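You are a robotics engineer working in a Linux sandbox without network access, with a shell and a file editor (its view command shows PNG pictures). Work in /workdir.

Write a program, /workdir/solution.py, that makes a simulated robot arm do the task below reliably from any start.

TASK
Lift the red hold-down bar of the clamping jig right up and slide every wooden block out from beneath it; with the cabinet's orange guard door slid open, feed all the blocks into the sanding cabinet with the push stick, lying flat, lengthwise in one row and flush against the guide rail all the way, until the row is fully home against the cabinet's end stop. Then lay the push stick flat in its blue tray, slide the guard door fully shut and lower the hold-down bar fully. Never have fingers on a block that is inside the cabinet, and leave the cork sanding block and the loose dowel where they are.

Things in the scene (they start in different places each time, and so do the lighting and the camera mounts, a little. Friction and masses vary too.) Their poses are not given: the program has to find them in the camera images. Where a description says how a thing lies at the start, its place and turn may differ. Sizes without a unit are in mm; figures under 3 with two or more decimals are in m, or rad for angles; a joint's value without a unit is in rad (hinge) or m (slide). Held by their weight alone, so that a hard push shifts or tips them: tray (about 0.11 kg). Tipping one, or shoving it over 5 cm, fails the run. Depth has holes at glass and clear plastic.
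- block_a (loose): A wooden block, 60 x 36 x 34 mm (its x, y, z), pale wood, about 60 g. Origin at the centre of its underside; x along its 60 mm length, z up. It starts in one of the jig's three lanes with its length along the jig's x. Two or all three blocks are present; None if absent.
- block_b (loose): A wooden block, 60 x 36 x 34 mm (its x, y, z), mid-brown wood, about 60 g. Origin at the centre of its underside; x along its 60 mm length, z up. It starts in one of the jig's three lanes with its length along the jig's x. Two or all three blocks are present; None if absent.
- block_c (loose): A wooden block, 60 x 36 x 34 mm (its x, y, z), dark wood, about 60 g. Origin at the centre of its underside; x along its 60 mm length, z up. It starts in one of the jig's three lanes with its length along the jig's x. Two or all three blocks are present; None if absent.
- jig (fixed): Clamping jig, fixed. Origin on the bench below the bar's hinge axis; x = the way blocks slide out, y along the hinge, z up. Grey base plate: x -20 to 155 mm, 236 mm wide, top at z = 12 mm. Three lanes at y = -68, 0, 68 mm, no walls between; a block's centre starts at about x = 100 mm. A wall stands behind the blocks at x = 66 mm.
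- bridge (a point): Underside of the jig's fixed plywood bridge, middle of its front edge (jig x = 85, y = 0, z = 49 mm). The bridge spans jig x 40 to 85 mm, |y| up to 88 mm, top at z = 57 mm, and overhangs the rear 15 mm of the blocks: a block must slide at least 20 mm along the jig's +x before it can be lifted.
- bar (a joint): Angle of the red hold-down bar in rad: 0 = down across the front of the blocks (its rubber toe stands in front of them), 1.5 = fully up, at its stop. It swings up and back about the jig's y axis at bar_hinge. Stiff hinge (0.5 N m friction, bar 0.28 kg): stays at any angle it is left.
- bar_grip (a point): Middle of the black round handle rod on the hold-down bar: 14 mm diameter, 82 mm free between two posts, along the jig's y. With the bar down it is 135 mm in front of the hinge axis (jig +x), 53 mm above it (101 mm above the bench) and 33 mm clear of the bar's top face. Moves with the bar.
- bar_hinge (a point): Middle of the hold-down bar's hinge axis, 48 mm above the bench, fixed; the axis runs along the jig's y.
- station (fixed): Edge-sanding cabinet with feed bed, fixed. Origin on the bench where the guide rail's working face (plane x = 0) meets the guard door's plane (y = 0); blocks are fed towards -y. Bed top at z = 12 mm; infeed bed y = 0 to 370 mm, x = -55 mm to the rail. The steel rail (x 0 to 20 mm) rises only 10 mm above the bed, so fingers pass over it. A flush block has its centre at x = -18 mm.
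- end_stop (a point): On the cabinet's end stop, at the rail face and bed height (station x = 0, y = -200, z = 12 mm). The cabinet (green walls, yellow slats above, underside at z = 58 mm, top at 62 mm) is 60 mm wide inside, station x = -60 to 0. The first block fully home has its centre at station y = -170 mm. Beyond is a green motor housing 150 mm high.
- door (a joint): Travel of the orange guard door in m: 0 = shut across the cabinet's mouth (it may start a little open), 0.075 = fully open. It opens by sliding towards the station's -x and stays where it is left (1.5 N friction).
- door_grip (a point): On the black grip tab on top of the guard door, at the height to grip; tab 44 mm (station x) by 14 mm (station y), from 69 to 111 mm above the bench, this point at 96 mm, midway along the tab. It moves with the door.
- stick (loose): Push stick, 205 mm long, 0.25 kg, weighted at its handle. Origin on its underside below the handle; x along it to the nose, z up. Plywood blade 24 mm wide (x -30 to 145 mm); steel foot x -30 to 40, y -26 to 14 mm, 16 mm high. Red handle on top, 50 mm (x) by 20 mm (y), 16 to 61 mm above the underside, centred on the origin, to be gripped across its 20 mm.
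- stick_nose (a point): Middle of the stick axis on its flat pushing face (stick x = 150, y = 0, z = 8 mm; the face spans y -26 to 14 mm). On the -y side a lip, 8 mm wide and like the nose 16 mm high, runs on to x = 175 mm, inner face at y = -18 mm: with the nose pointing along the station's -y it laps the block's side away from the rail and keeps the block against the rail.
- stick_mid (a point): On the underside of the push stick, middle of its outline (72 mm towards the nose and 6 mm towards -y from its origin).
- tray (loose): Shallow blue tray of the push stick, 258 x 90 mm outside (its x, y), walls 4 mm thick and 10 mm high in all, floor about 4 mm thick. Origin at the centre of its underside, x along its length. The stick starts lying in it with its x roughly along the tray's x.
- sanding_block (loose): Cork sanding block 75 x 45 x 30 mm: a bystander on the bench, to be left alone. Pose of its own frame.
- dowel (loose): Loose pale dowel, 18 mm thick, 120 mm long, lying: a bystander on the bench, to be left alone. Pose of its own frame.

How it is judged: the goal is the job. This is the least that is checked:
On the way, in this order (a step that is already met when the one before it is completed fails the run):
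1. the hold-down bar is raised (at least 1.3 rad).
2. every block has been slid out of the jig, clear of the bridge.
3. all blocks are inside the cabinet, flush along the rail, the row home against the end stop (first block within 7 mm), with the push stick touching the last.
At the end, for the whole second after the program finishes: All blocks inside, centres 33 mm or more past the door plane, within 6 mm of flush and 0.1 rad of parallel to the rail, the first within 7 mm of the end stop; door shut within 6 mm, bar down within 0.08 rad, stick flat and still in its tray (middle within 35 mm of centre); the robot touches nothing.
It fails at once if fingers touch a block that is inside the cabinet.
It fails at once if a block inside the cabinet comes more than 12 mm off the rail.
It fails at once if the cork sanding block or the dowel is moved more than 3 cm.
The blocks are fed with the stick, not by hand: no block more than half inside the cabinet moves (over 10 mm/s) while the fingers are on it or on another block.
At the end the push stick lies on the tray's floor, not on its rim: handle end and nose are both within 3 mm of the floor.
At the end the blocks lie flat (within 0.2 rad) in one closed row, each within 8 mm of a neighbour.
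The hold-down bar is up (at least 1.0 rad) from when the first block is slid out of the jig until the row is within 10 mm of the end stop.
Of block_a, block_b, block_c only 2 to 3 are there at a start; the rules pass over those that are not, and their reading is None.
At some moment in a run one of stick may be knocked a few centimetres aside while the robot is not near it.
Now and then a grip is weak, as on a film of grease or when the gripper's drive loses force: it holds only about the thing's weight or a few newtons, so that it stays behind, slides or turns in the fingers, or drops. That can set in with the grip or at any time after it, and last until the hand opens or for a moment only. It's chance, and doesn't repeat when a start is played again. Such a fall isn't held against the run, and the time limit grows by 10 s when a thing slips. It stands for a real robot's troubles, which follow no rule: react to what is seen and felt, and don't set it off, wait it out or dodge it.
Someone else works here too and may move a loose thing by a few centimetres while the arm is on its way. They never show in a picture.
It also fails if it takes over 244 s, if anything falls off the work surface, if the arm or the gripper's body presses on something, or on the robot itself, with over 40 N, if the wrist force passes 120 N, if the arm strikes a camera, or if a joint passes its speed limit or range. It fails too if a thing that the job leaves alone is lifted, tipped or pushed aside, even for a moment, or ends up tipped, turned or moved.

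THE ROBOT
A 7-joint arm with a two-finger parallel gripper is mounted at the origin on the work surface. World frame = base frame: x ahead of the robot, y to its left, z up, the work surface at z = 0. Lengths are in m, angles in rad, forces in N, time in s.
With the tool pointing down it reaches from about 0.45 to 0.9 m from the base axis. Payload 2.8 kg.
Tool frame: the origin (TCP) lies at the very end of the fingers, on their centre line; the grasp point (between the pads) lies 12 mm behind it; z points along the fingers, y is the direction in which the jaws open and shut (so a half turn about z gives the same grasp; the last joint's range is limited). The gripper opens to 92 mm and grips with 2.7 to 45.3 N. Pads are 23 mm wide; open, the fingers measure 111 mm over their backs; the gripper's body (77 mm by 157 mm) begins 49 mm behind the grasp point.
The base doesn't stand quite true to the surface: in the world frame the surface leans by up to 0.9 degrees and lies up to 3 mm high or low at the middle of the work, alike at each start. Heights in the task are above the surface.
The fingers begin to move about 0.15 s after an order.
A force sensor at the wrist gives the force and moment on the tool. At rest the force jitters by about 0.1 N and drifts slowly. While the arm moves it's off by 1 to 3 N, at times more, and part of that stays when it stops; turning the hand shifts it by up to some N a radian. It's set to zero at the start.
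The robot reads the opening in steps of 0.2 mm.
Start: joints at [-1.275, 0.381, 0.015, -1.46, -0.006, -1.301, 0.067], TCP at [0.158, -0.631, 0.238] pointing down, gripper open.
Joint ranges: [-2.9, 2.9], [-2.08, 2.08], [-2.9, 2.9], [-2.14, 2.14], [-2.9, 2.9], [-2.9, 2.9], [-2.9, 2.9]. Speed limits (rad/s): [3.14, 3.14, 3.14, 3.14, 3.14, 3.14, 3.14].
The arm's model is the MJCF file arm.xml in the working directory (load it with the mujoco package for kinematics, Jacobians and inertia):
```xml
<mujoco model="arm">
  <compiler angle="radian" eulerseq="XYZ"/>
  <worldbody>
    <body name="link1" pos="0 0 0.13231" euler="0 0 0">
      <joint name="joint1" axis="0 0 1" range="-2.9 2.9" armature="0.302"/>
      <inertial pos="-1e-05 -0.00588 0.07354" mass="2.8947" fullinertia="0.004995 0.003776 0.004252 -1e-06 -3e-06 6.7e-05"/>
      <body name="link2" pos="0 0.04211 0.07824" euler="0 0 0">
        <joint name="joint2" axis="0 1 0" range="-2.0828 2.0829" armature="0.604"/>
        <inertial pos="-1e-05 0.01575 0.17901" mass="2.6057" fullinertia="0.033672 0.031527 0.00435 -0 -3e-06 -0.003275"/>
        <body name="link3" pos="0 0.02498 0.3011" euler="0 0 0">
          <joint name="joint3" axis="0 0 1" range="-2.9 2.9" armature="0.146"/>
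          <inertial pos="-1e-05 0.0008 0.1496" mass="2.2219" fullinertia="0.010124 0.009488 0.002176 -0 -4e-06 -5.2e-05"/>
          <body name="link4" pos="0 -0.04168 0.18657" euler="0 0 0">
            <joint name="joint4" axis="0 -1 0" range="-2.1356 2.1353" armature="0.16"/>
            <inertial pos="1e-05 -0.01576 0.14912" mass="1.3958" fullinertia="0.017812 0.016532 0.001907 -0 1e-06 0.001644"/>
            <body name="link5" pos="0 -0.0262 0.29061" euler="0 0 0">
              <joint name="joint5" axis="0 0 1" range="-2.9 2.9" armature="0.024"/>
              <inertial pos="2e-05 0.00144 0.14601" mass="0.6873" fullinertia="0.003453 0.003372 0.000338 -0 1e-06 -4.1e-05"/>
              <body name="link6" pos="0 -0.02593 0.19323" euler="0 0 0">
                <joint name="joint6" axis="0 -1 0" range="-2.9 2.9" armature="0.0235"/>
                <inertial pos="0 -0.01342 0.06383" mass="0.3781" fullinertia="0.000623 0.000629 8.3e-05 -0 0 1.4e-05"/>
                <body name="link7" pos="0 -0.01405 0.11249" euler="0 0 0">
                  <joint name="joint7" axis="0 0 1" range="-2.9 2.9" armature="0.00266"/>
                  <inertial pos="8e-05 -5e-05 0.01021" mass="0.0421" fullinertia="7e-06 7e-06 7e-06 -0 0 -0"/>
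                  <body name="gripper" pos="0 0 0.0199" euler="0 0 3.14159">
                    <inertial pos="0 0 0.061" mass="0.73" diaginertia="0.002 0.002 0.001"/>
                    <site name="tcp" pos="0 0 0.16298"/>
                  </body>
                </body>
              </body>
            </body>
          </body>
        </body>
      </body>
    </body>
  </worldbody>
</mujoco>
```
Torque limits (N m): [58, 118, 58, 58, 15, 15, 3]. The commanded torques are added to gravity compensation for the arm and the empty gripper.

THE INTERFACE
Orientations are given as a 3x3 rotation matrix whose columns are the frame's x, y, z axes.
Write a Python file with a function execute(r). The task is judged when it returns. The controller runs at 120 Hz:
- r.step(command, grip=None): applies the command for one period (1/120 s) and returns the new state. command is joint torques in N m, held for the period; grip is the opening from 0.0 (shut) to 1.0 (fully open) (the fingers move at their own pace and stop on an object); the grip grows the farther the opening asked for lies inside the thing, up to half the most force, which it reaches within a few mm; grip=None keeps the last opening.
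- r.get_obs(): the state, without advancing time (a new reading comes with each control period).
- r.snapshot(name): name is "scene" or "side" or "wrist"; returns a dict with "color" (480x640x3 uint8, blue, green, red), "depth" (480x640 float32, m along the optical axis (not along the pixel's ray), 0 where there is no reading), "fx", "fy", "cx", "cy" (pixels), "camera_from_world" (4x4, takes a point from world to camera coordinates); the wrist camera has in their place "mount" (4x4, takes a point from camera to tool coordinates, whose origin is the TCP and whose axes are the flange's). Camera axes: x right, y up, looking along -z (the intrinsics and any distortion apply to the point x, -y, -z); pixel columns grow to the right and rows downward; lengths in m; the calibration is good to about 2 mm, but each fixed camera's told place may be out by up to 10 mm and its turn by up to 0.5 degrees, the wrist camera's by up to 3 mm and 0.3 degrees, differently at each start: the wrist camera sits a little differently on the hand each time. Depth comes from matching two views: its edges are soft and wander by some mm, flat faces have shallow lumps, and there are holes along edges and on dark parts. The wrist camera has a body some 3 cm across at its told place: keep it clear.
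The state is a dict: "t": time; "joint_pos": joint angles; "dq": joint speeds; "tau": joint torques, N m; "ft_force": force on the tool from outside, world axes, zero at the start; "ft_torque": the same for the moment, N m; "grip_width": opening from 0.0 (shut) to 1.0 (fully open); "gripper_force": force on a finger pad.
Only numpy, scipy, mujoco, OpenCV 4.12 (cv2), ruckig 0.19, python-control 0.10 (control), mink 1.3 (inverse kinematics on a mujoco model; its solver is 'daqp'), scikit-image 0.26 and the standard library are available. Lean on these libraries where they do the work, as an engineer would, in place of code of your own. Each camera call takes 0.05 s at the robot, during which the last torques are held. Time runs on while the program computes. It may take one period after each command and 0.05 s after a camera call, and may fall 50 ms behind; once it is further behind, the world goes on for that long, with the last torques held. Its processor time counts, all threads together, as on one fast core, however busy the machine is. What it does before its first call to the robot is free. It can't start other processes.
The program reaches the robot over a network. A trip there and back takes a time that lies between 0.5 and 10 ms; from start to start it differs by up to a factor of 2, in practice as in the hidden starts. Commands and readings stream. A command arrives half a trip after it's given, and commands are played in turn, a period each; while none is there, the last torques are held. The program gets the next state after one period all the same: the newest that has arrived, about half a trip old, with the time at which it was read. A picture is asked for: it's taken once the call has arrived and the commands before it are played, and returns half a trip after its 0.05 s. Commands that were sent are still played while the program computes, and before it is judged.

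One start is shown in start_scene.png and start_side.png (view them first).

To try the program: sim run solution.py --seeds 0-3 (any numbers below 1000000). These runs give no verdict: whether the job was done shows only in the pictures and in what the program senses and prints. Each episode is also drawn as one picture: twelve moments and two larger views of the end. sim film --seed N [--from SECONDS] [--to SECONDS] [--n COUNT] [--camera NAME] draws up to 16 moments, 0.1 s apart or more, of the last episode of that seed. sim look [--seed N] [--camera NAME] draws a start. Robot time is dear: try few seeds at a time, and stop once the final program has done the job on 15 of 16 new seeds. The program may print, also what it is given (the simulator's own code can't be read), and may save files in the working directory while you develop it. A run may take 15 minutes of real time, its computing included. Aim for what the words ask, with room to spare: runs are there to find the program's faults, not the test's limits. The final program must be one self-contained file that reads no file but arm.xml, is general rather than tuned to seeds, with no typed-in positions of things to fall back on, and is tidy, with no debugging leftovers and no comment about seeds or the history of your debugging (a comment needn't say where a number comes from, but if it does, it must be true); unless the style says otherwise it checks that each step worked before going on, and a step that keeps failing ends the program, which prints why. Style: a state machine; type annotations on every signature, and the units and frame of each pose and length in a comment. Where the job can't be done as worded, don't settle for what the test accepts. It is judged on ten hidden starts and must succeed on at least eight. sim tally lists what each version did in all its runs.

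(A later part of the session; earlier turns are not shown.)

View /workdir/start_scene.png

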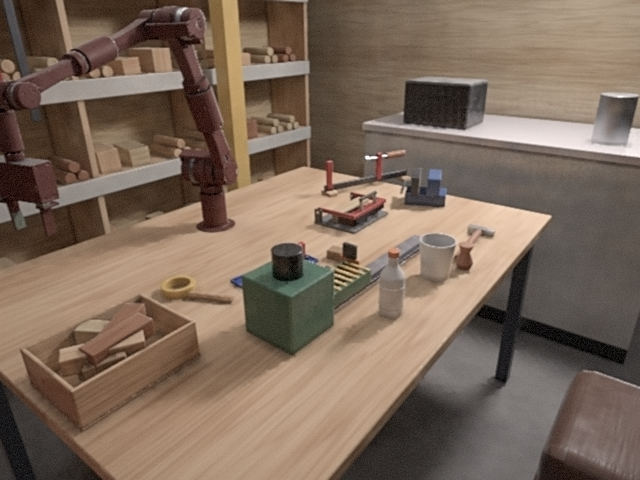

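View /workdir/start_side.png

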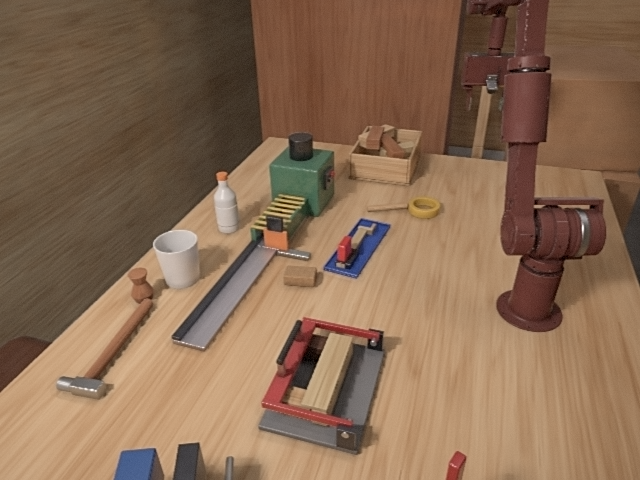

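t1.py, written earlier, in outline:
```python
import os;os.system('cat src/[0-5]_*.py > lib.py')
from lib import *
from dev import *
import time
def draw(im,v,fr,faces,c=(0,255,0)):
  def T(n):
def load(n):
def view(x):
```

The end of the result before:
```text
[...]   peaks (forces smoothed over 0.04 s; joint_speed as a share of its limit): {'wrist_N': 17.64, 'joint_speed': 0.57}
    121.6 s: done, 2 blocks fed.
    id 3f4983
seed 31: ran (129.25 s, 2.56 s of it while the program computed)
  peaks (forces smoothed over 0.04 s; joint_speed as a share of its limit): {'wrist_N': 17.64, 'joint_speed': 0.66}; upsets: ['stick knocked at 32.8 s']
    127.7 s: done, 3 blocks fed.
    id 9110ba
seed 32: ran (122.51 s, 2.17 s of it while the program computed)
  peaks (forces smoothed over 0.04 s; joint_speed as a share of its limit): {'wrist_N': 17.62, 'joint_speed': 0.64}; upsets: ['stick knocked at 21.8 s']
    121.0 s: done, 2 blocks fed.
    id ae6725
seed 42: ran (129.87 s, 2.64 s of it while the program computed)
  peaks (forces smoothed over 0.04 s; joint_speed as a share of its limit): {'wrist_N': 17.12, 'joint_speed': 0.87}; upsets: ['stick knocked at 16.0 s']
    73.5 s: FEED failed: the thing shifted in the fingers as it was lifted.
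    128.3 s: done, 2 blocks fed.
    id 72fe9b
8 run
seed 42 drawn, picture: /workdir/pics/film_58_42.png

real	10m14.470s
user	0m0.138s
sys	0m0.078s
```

```bash
cd /workdir; awk '$1>35&&$1<70' data/s11.txt; echo; awk '$1>20&&$1<108' data/s42.txt | grep -v search; grep -h 'find_row' data/s{8,9,11,12,22,31,32,42}.txt; grep -A3 -h '== feed' data/s{9,22,31,32}.txt; python -c "
from t1 import *
sheet(load(11),37,60);a=cv2.imread('m.png');sheet(load(42),66,82);cv2.imwrite('m.png',np.vstack([a,cv2.imread('m.png')]))
import matplotlib.pyplot as plt
f,A=plt.subplots(3,3,figsize=(22,11))
for a,(n,t0,t1) in zip(A.T,((11,38,56),(42,68,84),(42,10,48))):
  l=load(n)['log'];v=abs(np.diff(l[:,1:8],axis=0)/np.diff(l[:,0])[:,None]);print(v.max(0),l[v.argmax(0),0]);l=l[(l[:,0]>t0)&(l[:,0]<t1)];t=l[:,0];a[0].plot(t,l[:,15:18]);a[1].plot(t,l[:,21:23]);a[2].plot(t,l[:,18:21])
plt.tight_layout();plt.savefig('m2.png',dpi=85)"
```

View /workdir/m.png

View /workdir/m2.png

```text
36.4 find_blocks [-17.7  58.5  12.   90.9   0. ]
37.8 find_blocks J[98.5 66.3 12.  -0.   0. ]
37.8 == take_block
40.6 grasp w 36.1 f 22.6 F[-0.3 -0.  -0.2]
41.5 FAIL the thing has slipped out of the fingers
43.1 == choose_block
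44.6 find_blocks [-17.8  58.   12.1  91.1   0. ] J[112.8  66.   12.    0.9   0. ]
45.9 find_blocks J[113.   65.5  12.   -0.5   0. ]
45.9 == take_block
48.4 grasp w 36.1 f 22.6 F[0.  0.3 0.1]
49.1 slipped False [-4.4 -0.  16.1] pitch 0.1 at [-109.8  365.6   12.1   -8.     0.1]
49.1 == lay_block
49.2 plan_carry [566.  258.1  39.5  -6.6] [572.  240.6  39.5 -12.8] [643.1  24.6  39.5 -88.6]
50.1 slipped True [-4.7 -0.  27.5] pitch 0.2 at [-110.1  365.7   12.    -8.     0.1]
50.6 press False F[-0.1  0.1 -0. ] tool [-105.5  365.    39.5   -8.   179.9] held [-110.1  365.7   12.    -8.     0.1]
50.6 FAIL the thing shifted in the fingers as it was lifted
52.1 == choose_block
53.5 find_blocks [-17.9  58.   12.1  90.6   0. ] [-109.8  365.7   12.   171.6    0. ]
53.5 == take_block
56.0 grasp w 36.1 f 22.6 F[ 0.  -0.  -0.2]
56.0 == lay_block
56.0 plan_carry [565.9 258.5  39.5  -7. ] [573.3 233.5  39.5 -16.8] [643.1  24.9  39.5 -88.6]
56.9 slipped False [-4.5 -0.  16.2] pitch -0.1 at [-109.9  365.5   23.5   -8.4    0.1]
60.6 slipped False [-4.3 -0.  16.2] pitch -0.1 at [-33.7 136.1  23.  -89.8   0.1]
62.1 press False F[-1.7  0.4  0.3] tool [-18.  118.2  30.9 -90.1 179.6] held [-18.1 122.5  14.7 -90.1   0.3]
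63.0 press False F[-0.2  0.8  3.4] tool [-18.1 118.7  28.2 -90.  179.8] held [-18.1 123.   12.  -90.    0.1]
64.3 == choose_block
66.2 find_blocks [-17.6  58.1  12.1  90.7   0. ] [-18.  123.4  12.   90.5   0. ]
66.2 == open_door
67.3 see_door [-60.4   1. ]
69.7 grasp w 13.9 f 22.7 F[0.1 1.3 0.1]

22.3 find_blocks J[101.5   1.8  12.    1.8   0. ] J[101.4 -70.1  12.    1.2   0. ]
22.3 == take_block
25.3 grasp w 36.1 f 22.6 F[-0.3  0.1  0.2]
26.2 slipped False [-4.1 -0.  16.1] pitch 0.2 at [-184.5  210.5   12.4    0.8    0.1]
26.2 == lay_block
26.2 plan_carry [498.4 170.9  40.5  -1.8] [568.7  77.4  40.5 -54.3] [638.2  17.9  40.5 -92.6]
27.1 slipped False [-4.  -0.  16.1] pitch 0.0 at [-184.7  210.7   24.3    0.8    0.1]
30.6 slipped False [-3.8 -0.  16.2] pitch 0.1 at [-33.8  69.4  24.  -89.8   0.1]
32.0 press False F[-1.6  0.2  0.4] tool [-18.   52.7  30.9 -89.7 179.7] held [-18.1  56.4  14.7 -89.7   0.3]
32.9 press False F[-0.2  0.4  3.3] tool [-18.2  53.1  28.1 -90.  180. ] held [-18.2  56.9  11.9 -90.    0.1]
34.3 == choose_block
36.2 find_blocks [-18.   57.4  12.   89.8   0. ]
37.6 find_blocks J[101.6   1.8  12.    1.3   0. ]
37.6 == take_block
40.2 grasp w 36.1 f 22.6 F[-0.1  0.1  0.2]
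41.1 slipped False [-5.2 -0.  16.3] pitch 0.2 at [-185.3  281.6   12.     0.4    0. ]
41.1 == lay_block
41.1 plan_carry [501.9 241.9  39.6  -2.1] [572.4 123.7  39.6 -67.6] [617.1  83.2  39.6 -92.6]
42.0 slipped False [-5.2 -0.  16.3] pitch 0.3 at [-185.3  281.3   23.3    0.4    0. ]
45.8 slipped False [-5.1 -0.  16.3] pitch 0.2 at [-58.2 134.6  22.9 -89.9   0. ]
47.1 press False F[-0.1  0.3  2.9] tool [-41.9 117.5  28.4 -89.8 179.7] held [-42.  122.5  12.  -89.8   0.1]
48.5 == nudge_block
51.8 press True F[-3.8  0.5  3. ] tool [-42.8 121.4  19.8 -90.  173.5] held [-41.  126.5   3.6 -89.9   6.5]
53.2 == choose_block
55.1 find_blocks [-17.7 123.1  12.   90.3   0. ] [-18.   57.2  11.9  89.4   0. ]
55.1 == open_door
56.1 see_door [-34.6   1.1]
58.6 grasp w 13.9 f 22.7 F[0.4 2.  0.3]
60.4 press True F[ 6.  -1.3 -1.6] tool [-105.6    0.3   84.1   -0.   179.5] held [-110.5    0.3   67.7   -0.     0.3]
63.2 see_door [-106.3    1. ]
63.2 find_blocks [-17.7 123.3  12.1  89.3   0. ] [-18.2  57.4  12.   89.    0. ]
63.2 == take_stick
65.2 find_stick [376.6 -93.6   4.  -82.    0. ] tray [-50.6 -64.1   4.   13.    0. ]
65.2 find_tray [ 401.5 -161.2    0.   -82.     0. ]
68.6 grasp w 50.5 f 22.5 F[0.2 0.4 1. ]
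68.6 == feed
68.6 plan_carry [377.9 -92.8 153.9   8.4] [486.3 145.8 153.9 -27.1] [659.7 296.6 153.9  -2.6]
70.3 slipped True [-5.1 -0.  28.5] pitch 0.0 at [-289.9  -57.2  124.2  -79.     4.2]
73.5 press True F[-0.3 -0.3  5.1] tool [-285.7  -59.4   36.3   11.   178.3] held [-290.7  -59.6    7.8  -79.     4.3]
73.5 FAIL the thing shifted in the fingers as it was lifted
75.1 == take_stick
77.0 find_stick [374.3 -96.1   6.2 -81.7   8.9] tray [-68.2 -17.8   6.2   0.3   8.9]
77.0 find_tray [ 401.5 -161.2    0.   -82.     0. ]
80.2 grasp w 50.1 f 22.6 F[-0.1 -0.  -0.5]
80.2 == feed
80.2 plan_carry [377.7 -94.9  84.1   8.3] [453.1  67.1  84.1 -27.3] [659.7 296.6  84.1  -2.6]
81.5 slipped False [-6.7 -0.  27.4] pitch 0.0 at [-291.6  -58.7   57.   -78.8    1.4]
85.0 slipped False [-6.6 -0.  27.7] pitch 0.0 at [-28.1 343.6  55.6 -90.1   0.3]
91.6 press True F[-0.4  7.1  2.5] tool [-14.8  70.1  42.7  -0.1 171.6] held [-17.3  70.3  14.3 -90.1   0.4]
92.2 slipped False [-6.8 -0.  27.6] pitch 0.0 at [-17.9  70.4  14.3 -90.    0.2]
92.2 == stow_stick
94.1 slipped False [-7.1 -0.  27.6] pitch 0.0 at [-24.3 220.1  14.  -90.    0.3]
94.2 plan_carry [657.7 173.3  69.4  -2.5] [439.7  43.8  69.4 -28. ] [394.  -44.1  69.4   8. ]
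95.2 slipped False [-6.9 -0.  27.6] pitch 0.0 at [-24.3 220.2  41.  -89.9   0.1]
99.3 slipped False [-6.6 -0.  27.4] pitch 0.0 at [-277.5   -8.3   42.5  -79.2    1.3]
99.6 find_tray [ 401.2 -159.2    0.   -82.     0. ]
101.5 press True F[ 0.2 -0.2  4. ] tool [-266.   -51.5   32.4   10.9  172.3] held [-268.9  -52.     4.3  -79.1    0.8]
103.0 == check_stick
104.8 find_stick [397.8 -87.9   4.  -82.    0. ] tray [-71.1   6.6   4.    0.    0. ]
104.8 find_tray [ 400.5 -161.3    0.   -82.     0. ]
104.8 == check_row
106.8 see_door [-105.1   -0.1]
106.8 find_row [-35.   -1.6] [-193.3  -78.5]
106.8 == shut_door
107.0 see_door [-104.7   -0.3]
106.7 find_row [-35.4  -1.5] [-194.2  -20.4]
100.7 find_row [-35.4  -1.6] [-193.8  -79.9]
109.3 find_row [-36.2  -1.5] [-193.5  -79.2]
92.2 find_row [-35.3  -1.5] [-193.   -79.1]
100.1 find_row [-36.4  -2.2] [-193.5  -79.6]
106.3 find_row [-35.3  -1.6] [-192.9  -19.8]
99.5 find_row [-35.5  -1.5] [-193.3  -80. ]
106.8 find_row [-35.   -1.6] [-193.3  -78.5]
72.7 == feed
72.7 plan_carry [ 418.  -217.1   85.1   13.8] [ 441.5 -147.6   85.1   -2. ] [644.3 237.6  85.1   2.6]
74.0 slipped False [-6.9 -0.  27.4] pitch 0.0 at [-274.7  -99.9   56.6  -78.7    0.2]
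80.2 slipped False [-7.3 -0.  27.5] pitch 0.0 at [-28.5 343.4  56.5 -89.9   0.3]
--
72.5 == feed
72.5 plan_carry [456.2 -52.3 153.7  -1.6] [556.2  83.6 153.7 -12. ] [650.3 246.6 153.7   0.4]
74.3 slipped False [-6.6 -0.  27.4] pitch 0.0 at [-223.6   46.3  125.3  -91.9    0. ]
77.4 slipped False [-6.4 -0.  27.6] pitch 0.0 at [-27.  344.  125.3 -90.    0.2]
--
77.9 == feed
77.9 plan_carry [ 380.1 -213.1  147.1   85.7] [564.8 204.1 147.1   9. ] [628.6 329.1 147.1 -92. ]
79.6 slipped False [-3.5 -0.  28.8] pitch -0.2 at [-258.1 -152.   118.    87.7    0.2]
84.8 slipped False [-3.6 -0.  29. ] pitch -0.2 at [-28.  405.  118.2 -89.9   0.2]
--
72.5 == feed
72.5 plan_carry [ 428.7 -106.9   68.8  174.5] [436.4 160.7  68.8 -91.2] [685.7 301.2  68.8  -1.9]
73.7 slipped False [-5.9 -0.  28. ] pitch 0.0 at [-266.5  -73.9   40.1   86.5    0.1]
78.6 slipped False [-6.2 -0.  28.3] pitch 0.0 at [-27.8 343.2  39.8 -90.1   0.1]
[1.3807 0.792  0.8698 0.4815 1.5421 0.3711 1.8804] [  1.1    106.425    1.025    7.0417 106.45   106.5917 107.9417]
[1.4738 2.7388 2.1195 0.5848 2.6441 2.4648 2.4941] [ 1.25   80.925  80.9     7.2917 80.9    81.05   66.5167]
[1.4738 2.7388 2.1195 0.5848 2.6441 2.4648 2.4941] [ 1.25   80.925  80.9     7.2917 80.9    81.05   66.5167]
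```

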